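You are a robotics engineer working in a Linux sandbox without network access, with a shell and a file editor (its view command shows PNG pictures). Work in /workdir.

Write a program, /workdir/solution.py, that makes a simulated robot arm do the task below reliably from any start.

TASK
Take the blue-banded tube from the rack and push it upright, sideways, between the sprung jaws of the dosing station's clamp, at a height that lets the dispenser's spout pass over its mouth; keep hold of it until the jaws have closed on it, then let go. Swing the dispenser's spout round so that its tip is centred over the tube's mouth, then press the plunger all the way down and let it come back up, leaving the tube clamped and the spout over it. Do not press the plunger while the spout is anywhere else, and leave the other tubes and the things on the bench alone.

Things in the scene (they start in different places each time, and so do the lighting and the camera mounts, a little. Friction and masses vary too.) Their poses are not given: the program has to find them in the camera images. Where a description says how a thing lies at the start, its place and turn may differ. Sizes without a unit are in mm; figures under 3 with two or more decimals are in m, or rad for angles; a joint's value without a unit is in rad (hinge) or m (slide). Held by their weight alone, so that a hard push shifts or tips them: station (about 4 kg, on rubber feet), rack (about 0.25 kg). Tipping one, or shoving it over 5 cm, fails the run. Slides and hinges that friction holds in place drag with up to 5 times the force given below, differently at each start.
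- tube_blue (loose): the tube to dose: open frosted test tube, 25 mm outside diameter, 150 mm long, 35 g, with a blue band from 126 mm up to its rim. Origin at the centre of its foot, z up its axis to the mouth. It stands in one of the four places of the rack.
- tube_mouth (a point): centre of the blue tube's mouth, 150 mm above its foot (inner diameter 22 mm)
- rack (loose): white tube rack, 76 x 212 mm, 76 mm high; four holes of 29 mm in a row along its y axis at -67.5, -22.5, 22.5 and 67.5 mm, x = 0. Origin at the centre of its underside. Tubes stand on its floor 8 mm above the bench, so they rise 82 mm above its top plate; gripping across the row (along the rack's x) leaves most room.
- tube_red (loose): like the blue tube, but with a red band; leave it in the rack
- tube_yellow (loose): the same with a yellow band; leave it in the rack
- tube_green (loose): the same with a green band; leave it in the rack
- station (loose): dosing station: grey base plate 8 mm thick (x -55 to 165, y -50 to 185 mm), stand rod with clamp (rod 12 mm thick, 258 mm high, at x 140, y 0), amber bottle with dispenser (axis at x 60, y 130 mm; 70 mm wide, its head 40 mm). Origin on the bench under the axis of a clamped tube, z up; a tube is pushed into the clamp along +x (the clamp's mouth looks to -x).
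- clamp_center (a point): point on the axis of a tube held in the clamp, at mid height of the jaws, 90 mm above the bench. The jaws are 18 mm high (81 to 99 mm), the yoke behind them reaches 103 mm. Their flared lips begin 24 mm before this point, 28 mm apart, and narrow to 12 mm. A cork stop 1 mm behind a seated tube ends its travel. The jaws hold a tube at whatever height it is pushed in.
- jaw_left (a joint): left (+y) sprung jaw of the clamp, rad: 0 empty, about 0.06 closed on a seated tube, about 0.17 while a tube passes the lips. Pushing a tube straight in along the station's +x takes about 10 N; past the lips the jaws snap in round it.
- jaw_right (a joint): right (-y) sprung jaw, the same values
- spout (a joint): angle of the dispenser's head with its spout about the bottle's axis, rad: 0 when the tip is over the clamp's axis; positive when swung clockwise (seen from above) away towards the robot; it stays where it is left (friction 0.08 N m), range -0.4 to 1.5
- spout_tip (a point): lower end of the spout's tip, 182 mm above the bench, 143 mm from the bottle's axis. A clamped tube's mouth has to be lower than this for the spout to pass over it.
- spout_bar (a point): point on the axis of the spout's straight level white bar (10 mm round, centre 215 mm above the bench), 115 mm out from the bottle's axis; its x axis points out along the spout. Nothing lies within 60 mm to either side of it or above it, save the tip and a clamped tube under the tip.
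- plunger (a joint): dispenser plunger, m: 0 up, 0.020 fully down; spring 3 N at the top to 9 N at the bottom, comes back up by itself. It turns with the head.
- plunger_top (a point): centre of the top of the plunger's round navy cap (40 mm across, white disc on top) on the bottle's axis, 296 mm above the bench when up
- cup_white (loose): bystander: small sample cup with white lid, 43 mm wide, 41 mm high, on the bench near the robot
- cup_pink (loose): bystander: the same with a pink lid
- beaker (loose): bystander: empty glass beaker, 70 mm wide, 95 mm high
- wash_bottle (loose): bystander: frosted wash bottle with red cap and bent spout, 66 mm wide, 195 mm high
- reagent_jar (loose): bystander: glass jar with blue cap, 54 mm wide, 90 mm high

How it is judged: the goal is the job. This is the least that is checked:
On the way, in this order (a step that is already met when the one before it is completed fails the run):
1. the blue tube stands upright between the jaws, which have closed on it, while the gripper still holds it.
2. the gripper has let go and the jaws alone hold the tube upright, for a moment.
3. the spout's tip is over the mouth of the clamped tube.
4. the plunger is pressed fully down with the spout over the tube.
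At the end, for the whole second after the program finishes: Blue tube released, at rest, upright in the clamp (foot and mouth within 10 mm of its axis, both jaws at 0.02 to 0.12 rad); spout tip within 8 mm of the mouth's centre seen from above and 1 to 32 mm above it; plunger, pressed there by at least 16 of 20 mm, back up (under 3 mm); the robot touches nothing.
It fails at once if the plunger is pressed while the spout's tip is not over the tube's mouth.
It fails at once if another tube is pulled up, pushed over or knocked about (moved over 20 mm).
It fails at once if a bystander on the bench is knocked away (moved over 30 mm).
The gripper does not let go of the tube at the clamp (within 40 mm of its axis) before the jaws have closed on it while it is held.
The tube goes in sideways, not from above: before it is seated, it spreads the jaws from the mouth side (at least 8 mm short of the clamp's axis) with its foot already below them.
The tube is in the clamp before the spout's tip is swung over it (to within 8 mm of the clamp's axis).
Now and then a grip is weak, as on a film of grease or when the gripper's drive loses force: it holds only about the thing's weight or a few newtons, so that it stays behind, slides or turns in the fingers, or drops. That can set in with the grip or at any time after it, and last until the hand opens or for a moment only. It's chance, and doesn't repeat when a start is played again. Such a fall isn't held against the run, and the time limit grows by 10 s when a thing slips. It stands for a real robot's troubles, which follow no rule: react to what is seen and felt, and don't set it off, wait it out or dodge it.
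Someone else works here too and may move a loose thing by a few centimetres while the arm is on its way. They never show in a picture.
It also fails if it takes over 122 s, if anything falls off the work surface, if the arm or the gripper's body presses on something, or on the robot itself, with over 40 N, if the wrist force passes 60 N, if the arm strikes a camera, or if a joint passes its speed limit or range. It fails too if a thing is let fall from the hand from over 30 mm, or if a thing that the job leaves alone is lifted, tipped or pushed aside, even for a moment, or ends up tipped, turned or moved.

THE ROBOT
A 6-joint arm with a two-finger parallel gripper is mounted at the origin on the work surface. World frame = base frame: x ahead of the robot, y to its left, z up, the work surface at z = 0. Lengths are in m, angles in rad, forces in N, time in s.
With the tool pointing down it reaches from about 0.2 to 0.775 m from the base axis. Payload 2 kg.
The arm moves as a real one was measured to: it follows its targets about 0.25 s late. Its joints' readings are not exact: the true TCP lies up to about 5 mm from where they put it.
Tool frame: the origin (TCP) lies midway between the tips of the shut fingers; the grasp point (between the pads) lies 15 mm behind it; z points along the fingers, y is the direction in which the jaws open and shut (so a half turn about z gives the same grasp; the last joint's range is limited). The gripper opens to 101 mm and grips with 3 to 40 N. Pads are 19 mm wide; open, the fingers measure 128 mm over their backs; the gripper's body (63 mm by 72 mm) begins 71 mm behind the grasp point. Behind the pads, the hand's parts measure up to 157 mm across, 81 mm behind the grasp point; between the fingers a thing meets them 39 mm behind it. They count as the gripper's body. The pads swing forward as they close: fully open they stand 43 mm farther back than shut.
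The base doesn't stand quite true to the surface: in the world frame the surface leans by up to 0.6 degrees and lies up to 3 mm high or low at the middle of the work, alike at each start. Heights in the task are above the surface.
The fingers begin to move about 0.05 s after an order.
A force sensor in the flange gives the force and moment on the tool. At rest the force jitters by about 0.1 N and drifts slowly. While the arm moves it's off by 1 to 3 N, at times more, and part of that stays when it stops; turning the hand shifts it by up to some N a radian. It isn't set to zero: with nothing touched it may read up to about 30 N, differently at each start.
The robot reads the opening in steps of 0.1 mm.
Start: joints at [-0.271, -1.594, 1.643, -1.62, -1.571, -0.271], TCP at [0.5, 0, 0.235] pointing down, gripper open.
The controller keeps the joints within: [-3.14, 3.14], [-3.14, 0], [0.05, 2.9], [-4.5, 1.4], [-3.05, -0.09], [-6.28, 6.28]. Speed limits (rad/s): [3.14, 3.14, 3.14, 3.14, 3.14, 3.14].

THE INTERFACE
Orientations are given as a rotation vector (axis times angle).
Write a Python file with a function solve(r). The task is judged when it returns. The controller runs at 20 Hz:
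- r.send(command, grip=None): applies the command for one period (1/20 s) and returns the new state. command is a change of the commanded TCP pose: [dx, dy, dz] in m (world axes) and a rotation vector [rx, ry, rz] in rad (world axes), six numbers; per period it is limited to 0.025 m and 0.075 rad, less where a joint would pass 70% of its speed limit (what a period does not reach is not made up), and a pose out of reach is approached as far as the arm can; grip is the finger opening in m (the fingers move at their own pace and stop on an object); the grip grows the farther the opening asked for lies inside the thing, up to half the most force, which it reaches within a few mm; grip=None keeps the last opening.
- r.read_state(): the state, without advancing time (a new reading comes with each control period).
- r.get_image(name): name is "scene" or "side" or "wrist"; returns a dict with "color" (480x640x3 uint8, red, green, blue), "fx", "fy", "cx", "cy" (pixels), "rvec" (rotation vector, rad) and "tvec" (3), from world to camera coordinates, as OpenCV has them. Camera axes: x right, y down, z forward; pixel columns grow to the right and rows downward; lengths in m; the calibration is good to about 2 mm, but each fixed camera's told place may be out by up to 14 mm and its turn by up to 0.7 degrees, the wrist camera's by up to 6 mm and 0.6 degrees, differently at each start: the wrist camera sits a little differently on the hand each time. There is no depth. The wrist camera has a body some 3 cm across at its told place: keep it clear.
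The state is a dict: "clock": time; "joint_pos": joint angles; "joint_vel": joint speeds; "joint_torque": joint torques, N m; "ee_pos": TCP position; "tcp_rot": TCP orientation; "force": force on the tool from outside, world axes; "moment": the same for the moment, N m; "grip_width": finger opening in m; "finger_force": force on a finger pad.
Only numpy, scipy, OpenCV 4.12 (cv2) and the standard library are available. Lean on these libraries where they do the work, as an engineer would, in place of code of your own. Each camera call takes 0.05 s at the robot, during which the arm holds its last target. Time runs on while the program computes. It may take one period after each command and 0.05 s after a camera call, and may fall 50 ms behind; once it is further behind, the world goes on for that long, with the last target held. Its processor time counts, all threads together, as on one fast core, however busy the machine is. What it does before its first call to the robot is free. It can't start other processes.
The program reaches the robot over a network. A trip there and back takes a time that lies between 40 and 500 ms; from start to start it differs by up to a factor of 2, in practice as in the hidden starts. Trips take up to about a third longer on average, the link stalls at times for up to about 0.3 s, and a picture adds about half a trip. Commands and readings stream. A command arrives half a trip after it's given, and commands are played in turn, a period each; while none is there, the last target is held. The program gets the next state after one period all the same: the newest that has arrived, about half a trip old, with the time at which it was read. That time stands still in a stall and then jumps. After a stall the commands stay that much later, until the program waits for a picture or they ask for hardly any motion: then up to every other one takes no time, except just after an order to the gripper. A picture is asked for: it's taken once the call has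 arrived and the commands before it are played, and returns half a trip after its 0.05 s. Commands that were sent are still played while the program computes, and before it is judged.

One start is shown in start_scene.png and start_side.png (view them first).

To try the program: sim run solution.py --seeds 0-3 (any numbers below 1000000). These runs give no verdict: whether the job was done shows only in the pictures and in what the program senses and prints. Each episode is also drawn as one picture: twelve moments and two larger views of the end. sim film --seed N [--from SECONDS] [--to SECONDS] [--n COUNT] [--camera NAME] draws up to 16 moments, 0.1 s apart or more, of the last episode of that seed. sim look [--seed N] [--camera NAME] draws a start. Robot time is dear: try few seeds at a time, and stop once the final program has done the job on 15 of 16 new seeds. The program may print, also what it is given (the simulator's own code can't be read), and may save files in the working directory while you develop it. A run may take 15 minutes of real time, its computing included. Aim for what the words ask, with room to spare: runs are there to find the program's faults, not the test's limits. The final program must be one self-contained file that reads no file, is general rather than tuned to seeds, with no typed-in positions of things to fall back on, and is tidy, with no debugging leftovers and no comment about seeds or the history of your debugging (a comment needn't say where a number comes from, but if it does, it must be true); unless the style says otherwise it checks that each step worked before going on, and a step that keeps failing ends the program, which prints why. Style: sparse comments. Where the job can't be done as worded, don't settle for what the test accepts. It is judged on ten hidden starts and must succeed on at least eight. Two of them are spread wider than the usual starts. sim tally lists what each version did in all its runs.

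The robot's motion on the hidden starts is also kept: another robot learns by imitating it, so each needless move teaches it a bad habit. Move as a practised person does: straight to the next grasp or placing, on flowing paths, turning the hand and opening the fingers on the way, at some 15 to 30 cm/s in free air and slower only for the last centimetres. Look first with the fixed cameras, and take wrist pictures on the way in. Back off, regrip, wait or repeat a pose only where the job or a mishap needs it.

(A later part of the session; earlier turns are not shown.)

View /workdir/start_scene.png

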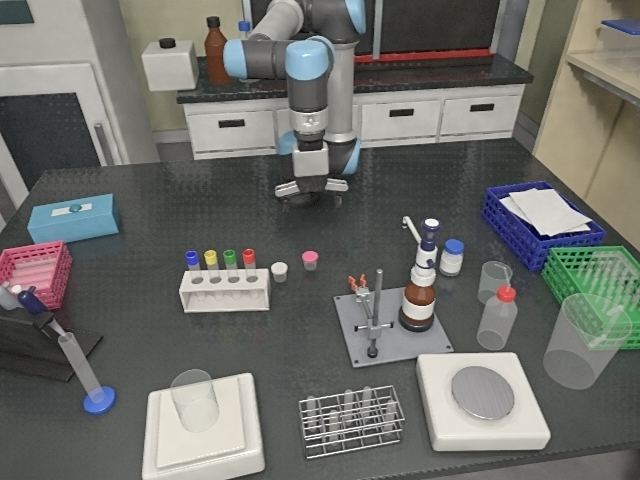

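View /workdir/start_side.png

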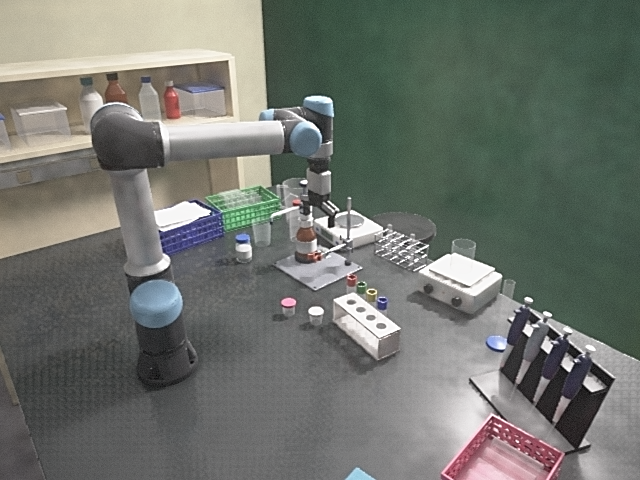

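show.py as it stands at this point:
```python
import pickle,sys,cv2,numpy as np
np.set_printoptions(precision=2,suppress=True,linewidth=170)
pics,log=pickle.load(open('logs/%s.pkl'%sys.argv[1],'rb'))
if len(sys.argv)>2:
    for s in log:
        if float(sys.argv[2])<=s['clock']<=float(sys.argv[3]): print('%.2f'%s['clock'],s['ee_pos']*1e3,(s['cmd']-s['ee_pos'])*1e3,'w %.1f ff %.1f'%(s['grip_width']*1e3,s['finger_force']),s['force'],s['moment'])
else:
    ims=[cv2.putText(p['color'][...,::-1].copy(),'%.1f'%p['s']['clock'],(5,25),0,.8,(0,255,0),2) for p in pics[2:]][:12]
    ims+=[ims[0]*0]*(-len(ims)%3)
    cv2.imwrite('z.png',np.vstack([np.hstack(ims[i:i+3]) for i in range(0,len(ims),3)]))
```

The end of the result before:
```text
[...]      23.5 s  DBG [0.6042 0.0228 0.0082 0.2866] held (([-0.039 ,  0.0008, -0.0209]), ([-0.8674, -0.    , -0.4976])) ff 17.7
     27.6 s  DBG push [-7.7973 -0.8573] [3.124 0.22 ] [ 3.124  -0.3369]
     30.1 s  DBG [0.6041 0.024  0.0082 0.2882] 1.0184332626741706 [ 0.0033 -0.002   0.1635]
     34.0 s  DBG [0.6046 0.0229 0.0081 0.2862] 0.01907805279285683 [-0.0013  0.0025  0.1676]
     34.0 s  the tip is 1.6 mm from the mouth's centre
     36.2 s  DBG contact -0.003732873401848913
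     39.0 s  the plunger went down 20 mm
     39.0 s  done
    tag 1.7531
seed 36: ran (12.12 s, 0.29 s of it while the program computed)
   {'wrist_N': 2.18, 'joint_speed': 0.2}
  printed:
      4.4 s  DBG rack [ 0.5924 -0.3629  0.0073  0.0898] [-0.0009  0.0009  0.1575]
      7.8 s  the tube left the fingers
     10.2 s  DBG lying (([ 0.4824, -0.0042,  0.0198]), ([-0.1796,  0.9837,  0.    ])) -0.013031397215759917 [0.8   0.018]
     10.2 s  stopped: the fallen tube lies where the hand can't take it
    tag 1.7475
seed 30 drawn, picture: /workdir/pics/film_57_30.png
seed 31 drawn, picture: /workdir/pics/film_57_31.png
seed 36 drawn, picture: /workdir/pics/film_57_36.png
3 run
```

```bash
cd /workdir; python3 show.py 1.7649 13.8 15.9 | awk 'NR%2==0' | cut -c1-140; echo felt 0.05 > mode.txt; sim run devf.py --seeds 32,37 | sed 's/array//g;s/peaks (.*limit)://';  echo felt -1 > mode.txt; sim run devf.py --seeds 34 | sed 's/array//g;s/peaks (.*limit)://'
```

```text
13.89 [386.34   3.5   59.34] [ 20.72 -15.67 -31.46] w 40.1 ff 0.0 [ 3.29 -9.37 13.59] [ 1.23  0.73 -0.28]
13.99 [390.86   0.21  52.68] [ 17.65 -13.43 -26.93] w 40.1 ff 0.0 [ 2.9  -8.99 13.35] [ 1.25  0.73 -0.26]
14.08 [395.59  -3.29  46.81] [ 13.52 -10.37 -21.96] w 40.1 ff 10.0 [  1.64 -12.46  32.59] [-1.48 -2.39 -0.97]
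14.19 [400.64  -6.88  39.14] [  7.15  -5.76 -12.02] w 40.1 ff 0.0 [ 3.65 -9.68 13.19] [ 1.29  0.81 -0.31]
14.29 [403.99  -9.63  32.81] [-0.22  0.07  1.11] w 40.1 ff 0.0 [  3.81 -10.28  13.11] [ 1.26  0.72 -0.31]
14.39 [406.39 -11.53  28.98] [-7.79  5.94 13.71] w 40.1 ff 0.0 [ 3.71 -9.57 13.04] [ 1.24  0.75 -0.28]
14.48 [407.4  -12.41  27.28] [-11.42   8.82  19.87] w 40.1 ff 0.0 [ 4.   -9.11 13.15] [ 1.26  0.72 -0.31]
14.59 [406.75 -11.94  28.38] [-11.15   8.65  19.42] w 40.1 ff 0.0 [ 4.48 -9.71 13.11] [ 1.23  0.75 -0.32]
14.69 [404.29  -9.96  32.81] [-8.69  6.67 15.  ] w 40.1 ff 0.0 [  4.38 -10.16  12.7 ] [ 1.23  0.74 -0.31]
14.78 [401.7   -7.79  37.64] [-6.11  4.5  10.17] w 40.1 ff 0.0 [ 4.25 -9.69 12.38] [ 1.2   0.76 -0.34]
14.89 [398.74  -5.41  43.07] [-3.15  2.12  4.74] w 40.1 ff 0.0 [  4.05 -10.05  13.15] [ 1.22  0.77 -0.34]
14.97 [397.5   -4.51  45.1 ] [-1.9   1.22  2.71] w 40.1 ff 0.0 [ 4.44 -9.9  12.27] [ 1.2   0.76 -0.33]
15.09 [396.39  -3.76  46.8 ] [-0.79  0.47  1.01] w 40.1 ff 0.0 [ 3.97 -9.72 12.57] [ 1.21  0.75 -0.31]
15.19 [395.96  -3.49  47.33] [-0.36  0.2   0.47] w 40.1 ff 0.0 [  4.21 -10.23  12.18] [ 1.2   0.76 -0.33]
15.29 [395.75  -3.38  47.56] [-0.15  0.09  0.24] w 40.1 ff 0.0 [  4.11 -10.34  12.28] [ 1.24  0.76 -0.33]
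15.38 [395.69  -3.32  47.69] [-0.09  0.03  0.11] w 39.6 ff 0.0 [  4.43 -10.48  11.96] [ 1.23  0.76 -0.33]
15.49 [395.64  -3.28  47.74] [-0.04 -0.01  0.07] w 26.5 ff 0.0 [  4.22 -10.4   11.7 ] [ 1.22  0.77 -0.32]
15.59 [395.58  -3.29  47.75] [0.01 0.   0.05] w 15.4 ff 0.0 [  3.87 -10.36  11.95] [ 1.21  0.76 -0.32]
15.69 [395.62  -3.29  47.79] [-0.02 -0.    3.36] w 15.0 ff 0.0 [  4.18 -10.3   12.32] [ 1.22  0.76 -0.32]
15.78 [395.62  -3.29  47.81] [-0.03 -0.   13.34] w 15.0 ff 0.0 [  4.21 -10.34  12.28] [ 1.22  0.75 -0.32]
15.88 [395.6   -3.27  47.78] [-0.01 -0.02 30.03] w 15.5 ff 0.0 [  4.06 -10.29  11.98] [ 1.21  0.76 -0.33]
seed 32: ran (37.28 s, 0.12 s of it while the program computed)
   {'wrist_N': 24.24, 'joint_speed': 0.44}
  printed:
      4.5 s  DBG rack [ 0.5539 -0.2231  0.0043  0.2392] [-0.001   0.0019  0.1579]
      8.0 s  the grip has gone weak
     15.2 s  DBG rack [ 0.5539 -0.2231  0.0043  0.2392] [-0.0024  0.0016  0.1591]
     20.6 s  DBG [ 0.5154  0.1048  0.0058 -0.1802] held (([-0.0002,  0.0004, -0.0476]), ([-0.0045,  0.    , -1.    ])) ff 17.7
     22.6 s  DBG push [-7.9477 -0.0325] [2.8525 2.7423] [2.8525 0.9822]
     23.3 s  DBG [ 0.5153  0.104   0.0058 -0.1772] held (([-0.0006,  0.0005, -0.0467]), ([ 0.0224,  0.    , -0.9998])) ff 18.1
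     23.3 s  DBG at -0.0014 0.0035 0.1679 [-0.0032 -0.0227  0.9997] [-0.7584  1.7996]
     25.7 s  DBG [ 0.5118  0.1068  0.0059 -0.1899] 1.2376222759755051 [ 0.0036 -0.005   0.1642]
     30.1 s  DBG [ 0.5152  0.1047  0.0058 -0.1836] 0.022933989095632237 [-0.0011  0.0032  0.1646]
     30.1 s  the tip is 2.4 mm from the mouth's centre
     32.5 s  DBG contact -0.001481203847805701
     35.6 s  the plunger went down 20 mm
     35.6 s  done
    tag 1.7881
seed 37: ran (48.43 s, 0.09 s of it while the program computed)
   {'wrist_N': 25.18, 'joint_speed': 0.43}
  printed:
      4.8 s  DBG rack [ 0.608  -0.1833  0.0066 -0.4505] [-0.0011 -0.0003  0.158 ]
      6.4 s  the grip has gone weak
      9.2 s  DBG rack [ 0.608  -0.1833  0.0066 -0.4505] [-0.0019 -0.0009  0.1579]
     11.1 s  the grip has gone weak
     15.8 s  DBG rack [ 0.608  -0.1833  0.0066 -0.4505] [-0.0026 -0.0009  0.158 ]
     20.4 s  DBG [ 0.5267 -0.0583  0.0078  0.0811] held (([ 0.0002,  0.0005, -0.0443]), ([ 0.0046,  0.    , -1.    ])) ff 2.0
     20.4 s  the grip on the tube is poor
     27.2 s  DBG rack [ 0.608  -0.1833  0.0066 -0.4505] [-0.0031 -0.0005  0.1578]
     31.8 s  DBG [ 0.5265 -0.0582  0.0081  0.0811] held (([-0.0007,  0.0006, -0.044 ]), ([ 0.0006,  0.    , -1.    ])) ff 17.7
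     33.8 s  DBG push [-7.1937 -0.0778] [3.4312 2.7052] [3.4312 1.0021]
     34.5 s  DBG [ 0.5262 -0.0596  0.0081  0.0843] held (([-0.0014,  0.0006, -0.0427]), ([ 0.0332,  0.    , -0.9995])) ff 18.0
     34.5 s  DBG at -0.0010 0.0049 0.1675 [ 0.0032 -0.0335  0.9994] [0.5049 1.7581]
     36.9 s  DBG [ 0.5282 -0.0574  0.0081  0.0842] 1.1897211382956334 [ 0.0035 -0.005   0.1644]
     41.2 s  DBG [ 0.5271 -0.0576  0.008   0.0814] 0.01657649236109258 [-0.001   0.0024  0.1666]
     41.2 s  the tip is 1.7 mm from the mouth's centre
     43.6 s  DBG contact -0.0025879488988970745
     46.7 s  the plunger went down 21 mm
     46.7 s  done
    tag 1.7889
seed 32 drawn, picture: /workdir/pics/film_59_32.png
seed 37 drawn, picture: /workdir/pics/film_59_37.png
2 run
seed 34: ran (38.53 s, 0.18 s of it while the program computed)
   {'wrist_N': 24.05, 'joint_speed': 0.44}
  printed:
      4.2 s  DBG rack [ 0.5243 -0.1531  0.0068  0.2441] [-0.0007  0.0009  0.1571]
      5.7 s  the grip has gone weak
      7.3 s  DBG rack [ 0.5243 -0.1531  0.0068  0.2441] [-0.0008 -0.0007  0.1573]
     10.5 s  the grip has gone weak
     17.2 s  DBG rack [ 0.5243 -0.1531  0.0068  0.2441] [-0.0015  0.0027  0.1576]
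     22.3 s  DBG [0.4977 0.1633 0.0066 0.2173] held (([-0.0018,  0.0004, -0.0443]), ([-0.0043,  0.    , -1.    ])) ff 17.7
     24.3 s  DBG push [-7.5332 -0.16  ] [3.1615 2.645 ] [3.1615 0.944 ]
     24.9 s  DBG [0.4978 0.162  0.0065 0.2186] held (([-0.0022,  0.0004, -0.0432]), ([ 0.0204,  0.    , -0.9998])) ff 18.1
     24.9 s  DBG at -0.0011 0.0040 0.1679 [ 0.0052 -0.0204  0.9998] [-0.13    1.7284]
     27.2 s  DBG [0.497  0.1653 0.0065 0.2175] 1.2697142426847663 [ 0.0025 -0.0032  0.1674]
     31.6 s  DBG [0.4976 0.1631 0.0064 0.2181] 0.004312361654580944 [-0.0005  0.0018  0.1696]
     31.6 s  the tip is 1.4 mm from the mouth's centre
     34.0 s  DBG contact -0.0035790359279724293
     36.8 s  the plunger went down 20 mm
     36.8 s  done
    tag 1.7980
seed 34 drawn, picture: /workdir/pics/film_60_34.png
1 run
```

```bash
cd /workdir; python3 show.py 1.7889 6.1 15.5 | awk 'NR%3==0' | cut -c1-112; echo; python3 show.py 1.7980 8.3 17 | awk 'NR%3==0' | cut -c1-112
```

```text
6.24 [ 608.18 -183.41  119.82] [-0.13  0.07  3.18] w 24.2 ff 17.8 [-0.28 13.33 -9.62] [-0.04 -0.33 -0.3 ]
6.39 [ 608.1  -183.41  119.73] [-0.06  0.06 20.82] w 24.7 ff 5.4 [ -0.48  13.31 -10.61] [-0.01 -0.33 -0.32]
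6.53 [ 608.1  -183.41  119.72] [-0.06  0.07 20.82] w 24.7 ff 5.1 [ -0.51  13.37 -10.56] [-0.01 -0.33 -0.31]
6.69 [ 607.98 -183.34  119.96] [ 0.06 -0.   20.59] w 24.7 ff 5.1 [ -0.67  13.05 -11.79] [ 0.02 -0.26 -0.31]
6.84 [ 607.92 -183.3   123.78] [ 0.13 -0.04 16.76] w 24.7 ff 5.1 [ -0.83  13.81 -12.68] [-0.01 -0.27 -0.33]
6.97 [ 608.15 -183.43  132.32] [-0.1   0.08  8.22] w 24.7 ff 5.1 [ -0.84  13.43 -11.68] [ 0.03 -0.26 -0.3 ]
7.82 [ 608.05 -183.32  140.5 ] [-0.03 -0.07 -0.66] w 24.7 ff 5.1 [ -0.72  12.89 -12.61] [ 0.   -0.28 -0.31]
7.97 [ 608.04 -183.31  140.47] [-0.16 -0.37 -4.69] w 24.7 ff 5.1 [ -0.9   12.84 -12.58] [-0.   -0.28 -0.29]
8.11 [ 608.03 -183.35  140.5 ] [-0.29 -0.62 -8.97] w 24.7 ff 5.1 [ -0.65  13.05 -12.63] [-0.   -0.28 -0.31]
8.26 [ 608.04 -183.39  140.47] [ -0.45  -0.88 -13.19] w 24.7 ff 5.1 [ -0.89  13.1  -12.6 ] [-0.01 -0.3  -0.3 ]
8.41 [ 608.   -183.45  139.18] [ -0.54  -1.1  -15.96] w 24.7 ff 5.1 [ -1.79  13.18 -12.25] [-0.01 -0.27 -0.32]
8.56 [ 607.91 -183.65  136.12] [ -0.47  -0.95 -13.61] w 24.7 ff 5.1 [ -0.65  13.46 -12.7 ] [-0.01 -0.27 -0.31]
8.69 [ 607.76 -183.92  132.69] [ -0.33  -0.68 -10.17] w 24.7 ff 5.1 [ -1.02  13.29 -12.06] [ 0.02 -0.26 -0.31]
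8.85 [ 607.65 -184.21  128.41] [-0.22 -0.39 -5.9 ] w 24.7 ff 5.1 [ -1.3   13.45 -12.34] [ 0.01 -0.28 -0.31]
9.01 [ 607.46 -184.45  124.71] [-0.03 -0.15 -2.19] w 24.7 ff 5.1 [ -0.82  13.46 -11.74] [-0.   -0.26 -0.32]
9.13 [ 607.43 -184.53  123.37] [ 0.47  0.89 -3.07] w 24.7 ff 5.1 [ -1.25  13.94 -11.67] [ 0.02 -0.27 -0.33]
9.95 [ 607.99 -183.48  119.96] [ 0.05  0.14 -0.32] w 50.0 ff 0.0 [ -0.81  13.37 -11.14] [ 0.01 -0.24 -0.31]
10.07 [ 608.   -183.4   119.75] [ 0.05  0.06 -0.11] w 50.0 ff 0.0 [ -0.84  13.2  -11.12] [ 0.02 -0.26 -0.31]
10.26 [ 608.02 -183.38  119.64] [ 0.02  0.04 -0.  ] w 50.0 ff 0.0 [ -0.8   13.18 -10.91] [ 0.01 -0.24 -0.31]
10.40 [ 608.04 -183.37  119.64] [ 0.01  0.03 -0.01] w 36.5 ff 0.0 [ -0.44  13.31 -11.08] [ 0.   -0.25 -0.29]
10.55 [ 608.11 -183.4   119.77] [-0.07  0.06  0.78] w 24.2 ff 17.7 [-0.77 13.3  -9.78] [ 0.02 -0.22 -0.31]
10.69 [ 608.12 -183.38  119.77] [-0.08  0.04 13.25] w 24.2 ff 17.7 [-0.76 13.35 -9.77] [ 0.04 -0.2  -0.32]
10.84 [ 608.1  -183.41  119.78] [-0.06  0.07 40.83] w 24.2 ff 17.7 [-0.95 13.36 -9.58] [ 0.04 -0.21 -0.31]
11.01 [ 608.03 -183.33  119.7 ] [ 0.01 -0.01 77.49] w 24.8 ff 3.3 [ -0.32  12.95 -11.54] [ 0.02 -0.28 -0.32]
11.14 [ 607.96 -183.32  121.44] [ 0.08 -0.02 87.8 ] w 24.8 ff 2.4 [ -0.89  13.23 -11.85] [ 0.01 -0.27 -0.31]
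11.29 [ 607.97 -183.31  131.47] [ 0.08 -0.03 77.77] w 24.0 ff 24.6 [ -0.79  14.47 -12.63] [ 0.01 -0.28 -0.3 ]
11.45 [ 608.36 -183.54  155.3 ] [-0.32  0.2  53.94] w 24.0 ff 24.6 [ -1.57  11.96 -12.57] [-0.01 -0.32 -0.3 ]
11.59 [ 608.87 -183.86  183.37] [-0.83  0.52 25.87] w 24.0 ff 24.6 [ -1.95  14.03 -10.93] [ 0.04 -0.3  -0.33]
11.76 [ 608.55 -183.63  201.42] [-0.51  0.28  7.82] w 24.0 ff 24.6 [ -0.95  14.45 -13.  ] [ 0.01 -0.3  -0.33]
12.54 [ 608.03 -183.33  209.15] [ 0.07  0.1  -0.67] w 24.0 ff 24.6 [ -1.23  13.81 -12.69] [-0.   -0.27 -0.32]
12.71 [ 608.04 -183.35  209.2 ] [ 0.44  0.92 -6.07] w 24.0 ff 24.6 [ -1.13  13.76 -12.8 ] [-0.   -0.26 -0.32]
12.86 [ 608.02 -183.36  209.17] [ 0.46  0.93 -6.04] w 24.0 ff 24.6 [ -1.02  14.11 -12.85] [ 0.   -0.3  -0.31]
13.00 [ 608.04 -183.33  209.17] [ 0.44  0.9  -6.04] w 24.0 ff 24.6 [ -1.27  14.2  -12.72] [ 0.02 -0.3  -0.32]
13.15 [ 608.21 -183.12  207.42] [ 0.27  0.69 -4.28] w 24.0 ff 24.6 [ -1.16  13.81 -11.87] [-0.   -0.27 -0.31]
13.32 [ 608.37 -182.67  204.59] [ 0.11  0.24 -1.46] w 24.0 ff 24.6 [ -1.4   13.35 -12.12] [ 0.02 -0.25 -0.3 ]
13.47 [ 608.43 -182.46  203.56] [ 0.05  0.03 -3.91] w 24.0 ff 24.6 [ -0.68  13.49 -11.24] [ 0.02 -0.25 -0.31]
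13.62 [ 608.45 -182.47  203.23] [ 0.03  0.03 -8.07] w 24.0 ff 24.6 [ -0.52  13.71 -11.51] [ 0.01 -0.26 -0.33]
13.77 [ 608.48 -182.47  203.17] [  0.     0.03 -12.49] w 24.0 ff 24.6 [ -0.84  13.61 -11.43] [ 0.02 -0.26 -0.3 ]
13.92 [ 608.49 -182.48  202.53] [ -0.01   0.05 -16.33] w 24.0 ff 24.6 [ -1.29  13.45 -11.06] [ 0.01 -0.24 -0.32]
14.05 [ 608.48 -182.48  200.3 ] [ -0.     0.05 -18.57] w 24.0 ff 24.6 [ -0.59  13.48 -12.23] [ 0.02 -0.3  -0.3 ]
14.19 [ 608.5  -182.45  196.79] [ -0.02   0.02 -19.54] w 24.0 ff 24.6 [ -0.77  13.64 -11.21] [ 0.01 -0.24 -0.33]
14.37 [ 608.5  -182.46  191.84] [ -0.02   0.02 -19.29] w 24.0 ff 24.6 [ -0.67  13.26 -11.18] [ 0.02 -0.26 -0.29]
14.52 [ 608.49 -182.46  187.4 ] [ -0.01   0.03 -26.04] w 24.0 ff 24.6 [ -1.32  14.14 -11.57] [ 0.03 -0.25 -0.32]
14.67 [ 608.48 -182.45  182.92] [ -0.     0.02 -33.5 ] w 24.0 ff 24.6 [ -1.16  13.18 -11.79] [ 0.   -0.27 -0.3 ]
14.79 [ 608.49 -182.44  179.18] [ -0.     0.   -41.71] w 24.0 ff 24.6 [ -0.49  12.84 -11.74] [ 0.03 -0.25 -0.29]
14.97 [ 608.56 -182.48  172.67] [ -0.08   0.05 -45.61] w 24.0 ff 24.6 [ -1.02  13.42 -11.1 ] [ 0.02 -0.25 -0.31]
15.11 [ 608.57 -182.47  164.14] [ -0.09   0.03 -38.  ] w 24.0 ff 24.6 [ -1.21  13.31 -11.07] [ 0.01 -0.24 -0.31]
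15.23 [ 608.58 -182.5   155.31] [ -0.1    0.07 -29.18] w 24.0 ff 24.6 [ -0.99  13.49 -12.6 ] [ 0.   -0.29 -0.31]
15.41 [ 608.58 -182.5   141.96] [ -0.1    0.07 -15.82] w 24.0 ff 24.6 [ -0.62  13.37 -12.39] [ 0.01 -0.28 -0.3 ]

8.43 [ 524.35 -153.09  119.8 ] [-0.02 -0.01 -0.02] w 37.6 ff 0.0 [-18.17   9.3   14.92] [ 0.03 -0.19  0.17]
8.58 [ 524.43 -153.14  119.94] [-0.1   0.04 -0.16] w 24.2 ff 17.7 [-18.42   9.13  16.48] [ 0.06 -0.13  0.15]
8.72 [ 524.42 -153.14  119.91] [-0.08  0.04  7.65] w 24.2 ff 17.8 [-18.33   9.1   16.54] [ 0.04 -0.15  0.15]
8.88 [ 524.41 -153.12  119.91] [-0.08  0.01 30.96] w 24.2 ff 17.8 [-18.23   9.12  16.63] [ 0.05 -0.15  0.16]
9.02 [ 524.41 -153.16  119.93] [-0.08  0.05 66.98] w 24.2 ff 17.8 [-18.13   9.21  16.7 ] [ 0.05 -0.15  0.17]
9.18 [ 524.26 -153.02  121.16] [  0.06  -0.08 100.59] w 24.2 ff 17.7 [-18.31   9.91  14.17] [ 0.03 -0.22  0.17]
9.33 [ 524.26 -153.04  129.62] [-10.45   2.29 110.72] w 24.2 ff 17.7 [-19.06   9.32  13.13] [ 0.04 -0.18  0.17]
9.48 [ 524.58 -153.2   150.35] [-39.81   9.56  91.43] w 24.2 ff 17.7 [-17.71   8.82  13.63] [ 0.16 -0.15  0.17]
9.62 [ 525.07 -153.4   179.18] [-63.87  32.31  62.6 ] w 24.2 ff 17.7 [-18.78   9.71  14.54] [ 0.34 -0.04  0.15]
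9.78 [ 523.64 -153.32  211.55] [-72.44  67.9   30.23] w 24.2 ff 17.7 [-16.94   8.73  13.66] [ 0.02 -0.28  0.16]
9.89 [ 516.48 -151.69  226.82] [-70.6  103.13  14.96] w 24.7 ff 5.2 [-17.58   8.8   14.74] [-0.   -0.32  0.17]
10.07 [ 490.76 -142.86  238.39] [-50.2  131.16   3.39] w 24.8 ff 4.5 [-17.04   8.79  14.6 ] [-0.09 -0.17  0.16]
10.21 [ 472.1  -125.41  241.09] [-36.86 150.58   0.69] w 24.8 ff 4.5 [-18.17   8.65  13.59] [-0.08 -0.12  0.14]
10.38 [457.01 -90.23 241.95] [-27.1  152.26  -0.17] w 24.8 ff 4.5 [-17.99   9.16  14.41] [-0.02 -0.15  0.13]
10.50 [450.89 -63.33 241.98] [-24.39 149.03  -0.19] w 24.8 ff 4.5 [-18.75   9.13  15.08] [ 0.02 -0.19  0.14]
10.68 [443.75 -21.28 241.91] [-15.47  94.61  -0.13] w 24.8 ff 4.5 [-18.19   8.59  14.49] [ 0.01 -0.2   0.14]
10.81 [438.86  11.23 241.85] [-6.79 35.88 -0.07] w 24.8 ff 4.5 [-17.67   8.71  14.67] [ 0.01 -0.19  0.13]
10.97 [432.93  51.45 241.82] [  3.33 -33.39  -0.03] w 24.8 ff 4.5 [-17.7   10.21  15.1 ] [ 0.2  -0.21  0.13]
11.12 [429.35  71.24 241.83] [ 11.1  -82.22  -0.05] w 24.8 ff 4.5 [-17.81   9.34  14.98] [ 0.22 -0.16  0.12]
11.28 [429.32  68.21 241.82] [  15.33 -108.24   -0.04] w 24.8 ff 4.5 [-18.86  10.95  14.34] [ 0.16 -0.19  0.15]
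11.43 [432.05  50.39 241.78] [  16.79 -119.46   -0.  ] w 24.8 ff 4.5 [-18.45  10.2   14.86] [ 0.08 -0.19  0.16]
11.57 [435.97  24.88 241.79] [  17.07 -123.     -0.01] w 24.8 ff 4.5 [-18.52   9.61  14.38] [ 0.03 -0.19  0.13]
11.72 [440.16  -3.02 241.79] [  22.84 -122.4    -0.01] w 24.8 ff 4.5 [-18.63   9.77  14.21] [ 0.02 -0.2   0.16]
11.88 [444.35 -31.66 241.82] [  41.33 -111.68   -0.04] w 24.8 ff 4.5 [-17.51   9.07  14.01] [ 0.01 -0.2   0.15]
12.03 [448.75 -62.19 241.82] [ 62.49 -88.    -0.04] w 24.8 ff 4.5 [-17.82   9.21  14.76] [ 0.03 -0.22  0.16]
12.18 [453.41 -89.35 241.89] [ 70.03 -63.55  -0.11] w 24.8 ff 4.5 [-18.79   9.91  14.97] [ 0.   -0.15  0.17]
12.32 [ 463.72 -115.65  242.11] [ 60.62 -37.45  -0.32] w 24.8 ff 4.5 [-18.8    9.37  14.6 ] [-0.05 -0.12  0.17]
12.44 [ 477.74 -131.29  242.33] [ 46.59 -21.81  -0.55] w 24.8 ff 4.5 [-18.41   8.58  14.29] [-0.06 -0.16  0.16]
12.63 [ 504.08 -145.93  242.24] [20.25 -7.17 -0.46] w 24.8 ff 4.5 [-18.37   8.66  14.54] [-0.03 -0.28  0.16]
12.78 [ 516.81 -150.68  241.88] [ 7.52 -2.43 -0.1 ] w 24.8 ff 4.5 [-17.84   8.75  14.14] [ 0.   -0.27  0.17]
13.55 [ 524.31 -153.08  241.77] [ 0.02 -0.03 -0.86] w 24.8 ff 4.5 [-18.54   9.34  14.32] [ 0.03 -0.18  0.16]
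13.71 [ 524.31 -153.07  241.75] [  0.03  -0.08 -12.06] w 24.8 ff 4.5 [-18.66   9.48  14.43] [ 0.05 -0.2   0.17]
13.85 [ 524.32 -153.06  241.76] [  0.04  -0.15 -28.87] w 24.8 ff 4.5 [-18.51   9.1   14.28] [ 0.02 -0.18  0.17]
14.00 [ 524.34 -153.09  241.72] [  0.03  -0.18 -40.06] w 24.8 ff 4.5 [-18.72   9.41  14.32] [ 0.03 -0.2   0.16]
14.14 [ 524.38 -153.13  239.75] [ -0.    -0.14 -38.96] w 24.8 ff 4.5 [-18.28   9.14  15.04] [ 0.03 -0.2   0.16]
14.29 [ 524.48 -153.22  231.06] [ -0.11  -0.04 -30.27] w 24.8 ff 4.5 [-17.74   8.82  15.28] [ 0.03 -0.23  0.15]
14.46 [ 524.51 -153.3   216.23] [ -0.14   0.04 -15.43] w 24.8 ff 4.5 [-17.87   9.27  14.43] [ 0.01 -0.23  0.17]
14.57 [ 524.4  -153.25  208.05] [-0.02 -0.02 -7.25] w 24.8 ff 4.5 [-18.62   8.44  14.13] [ 0.02 -0.2   0.16]
14.75 [ 524.37 -153.23  202.76] [ 0.   -0.03 -1.97] w 24.8 ff 4.5 [-18.33   8.75  14.89] [ 0.02 -0.21  0.16]
14.90 [ 524.36 -153.22  201.35] [ 0.02 -0.04 -4.05] w 24.8 ff 4.5 [-18.24   8.78  15.21] [ 0.03 -0.21  0.16]
15.05 [ 524.35 -153.24  200.92] [ 0.02 -0.03 -8.1 ] w 24.8 ff 4.5 [-17.76   8.76  15.14] [ 0.03 -0.21  0.14]
15.20 [ 524.38 -153.23  200.82] [ -0.    -0.03 -12.48] w 24.8 ff 4.5 [-17.75   8.62  15.38] [ 0.03 -0.24  0.15]
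15.21 [ 524.35 -153.28  200.82] [  0.02   0.01 -16.96] w 24.8 ff 4.5 [-17.61   8.36  15.18] [ 0.01 -0.23  0.14]
15.49 [ 524.4  -153.26  197.79] [ -0.02  -0.   -18.4 ] w 24.8 ff 4.5 [-18.32   8.77  15.15] [ 0.02 -0.22  0.16]
15.66 [ 524.36 -153.21  194.58] [  0.01  -0.05 -19.68] w 24.8 ff 4.5 [-18.29   9.26  14.54] [ 0.02 -0.2   0.15]
15.81 [ 524.38 -153.26  192.78] [ -0.01  -0.01 -22.58] w 24.8 ff 4.5 [-18.39   9.04  15.63] [ 0.03 -0.23  0.16]
15.93 [ 524.39 -153.25  190.45] [ -0.02  -0.02 -31.43] w 24.8 ff 4.5 [-18.91   9.28  15.37] [ 0.03 -0.23  0.14]
16.10 [ 524.39 -153.24  185.85] [ -0.01  -0.03 -38.78] w 24.8 ff 4.5 [-17.85   8.21  15.06] [ 0.02 -0.21  0.13]
16.26 [ 524.39 -153.24  181.3 ] [ -0.01  -0.02 -46.16] w 24.8 ff 4.5 [-18.02   8.83  14.6 ] [ 0.01 -0.21  0.17]
16.41 [ 524.39 -153.24  176.85] [ -0.02  -0.03 -52.14] w 24.8 ff 4.5 [-19.08   8.83  14.61] [ 0.02 -0.18  0.14]
16.56 [ 524.44 -153.26  171.54] [ -0.07  -0.   -47.75] w 24.8 ff 4.5 [-17.6    9.7   15.37] [ 0.04 -0.2   0.19]
16.68 [ 524.48 -153.32  164.41] [ -0.11   0.06 -40.62] w 24.8 ff 4.5 [-19.02   9.08  16.  ] [ 0.04 -0.2   0.17]
16.85 [ 524.46 -153.31  152.5 ] [ -0.09   0.05 -28.71] w 24.8 ff 4.5 [-17.8    9.73  15.21] [ 0.04 -0.23  0.18]
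17.00 [ 524.5  -153.31  140.96] [ -0.13   0.04 -17.17] w 24.8 ff 4.5 [-18.05   8.54  15.67] [ 0.01 -0.23  0.16]
```

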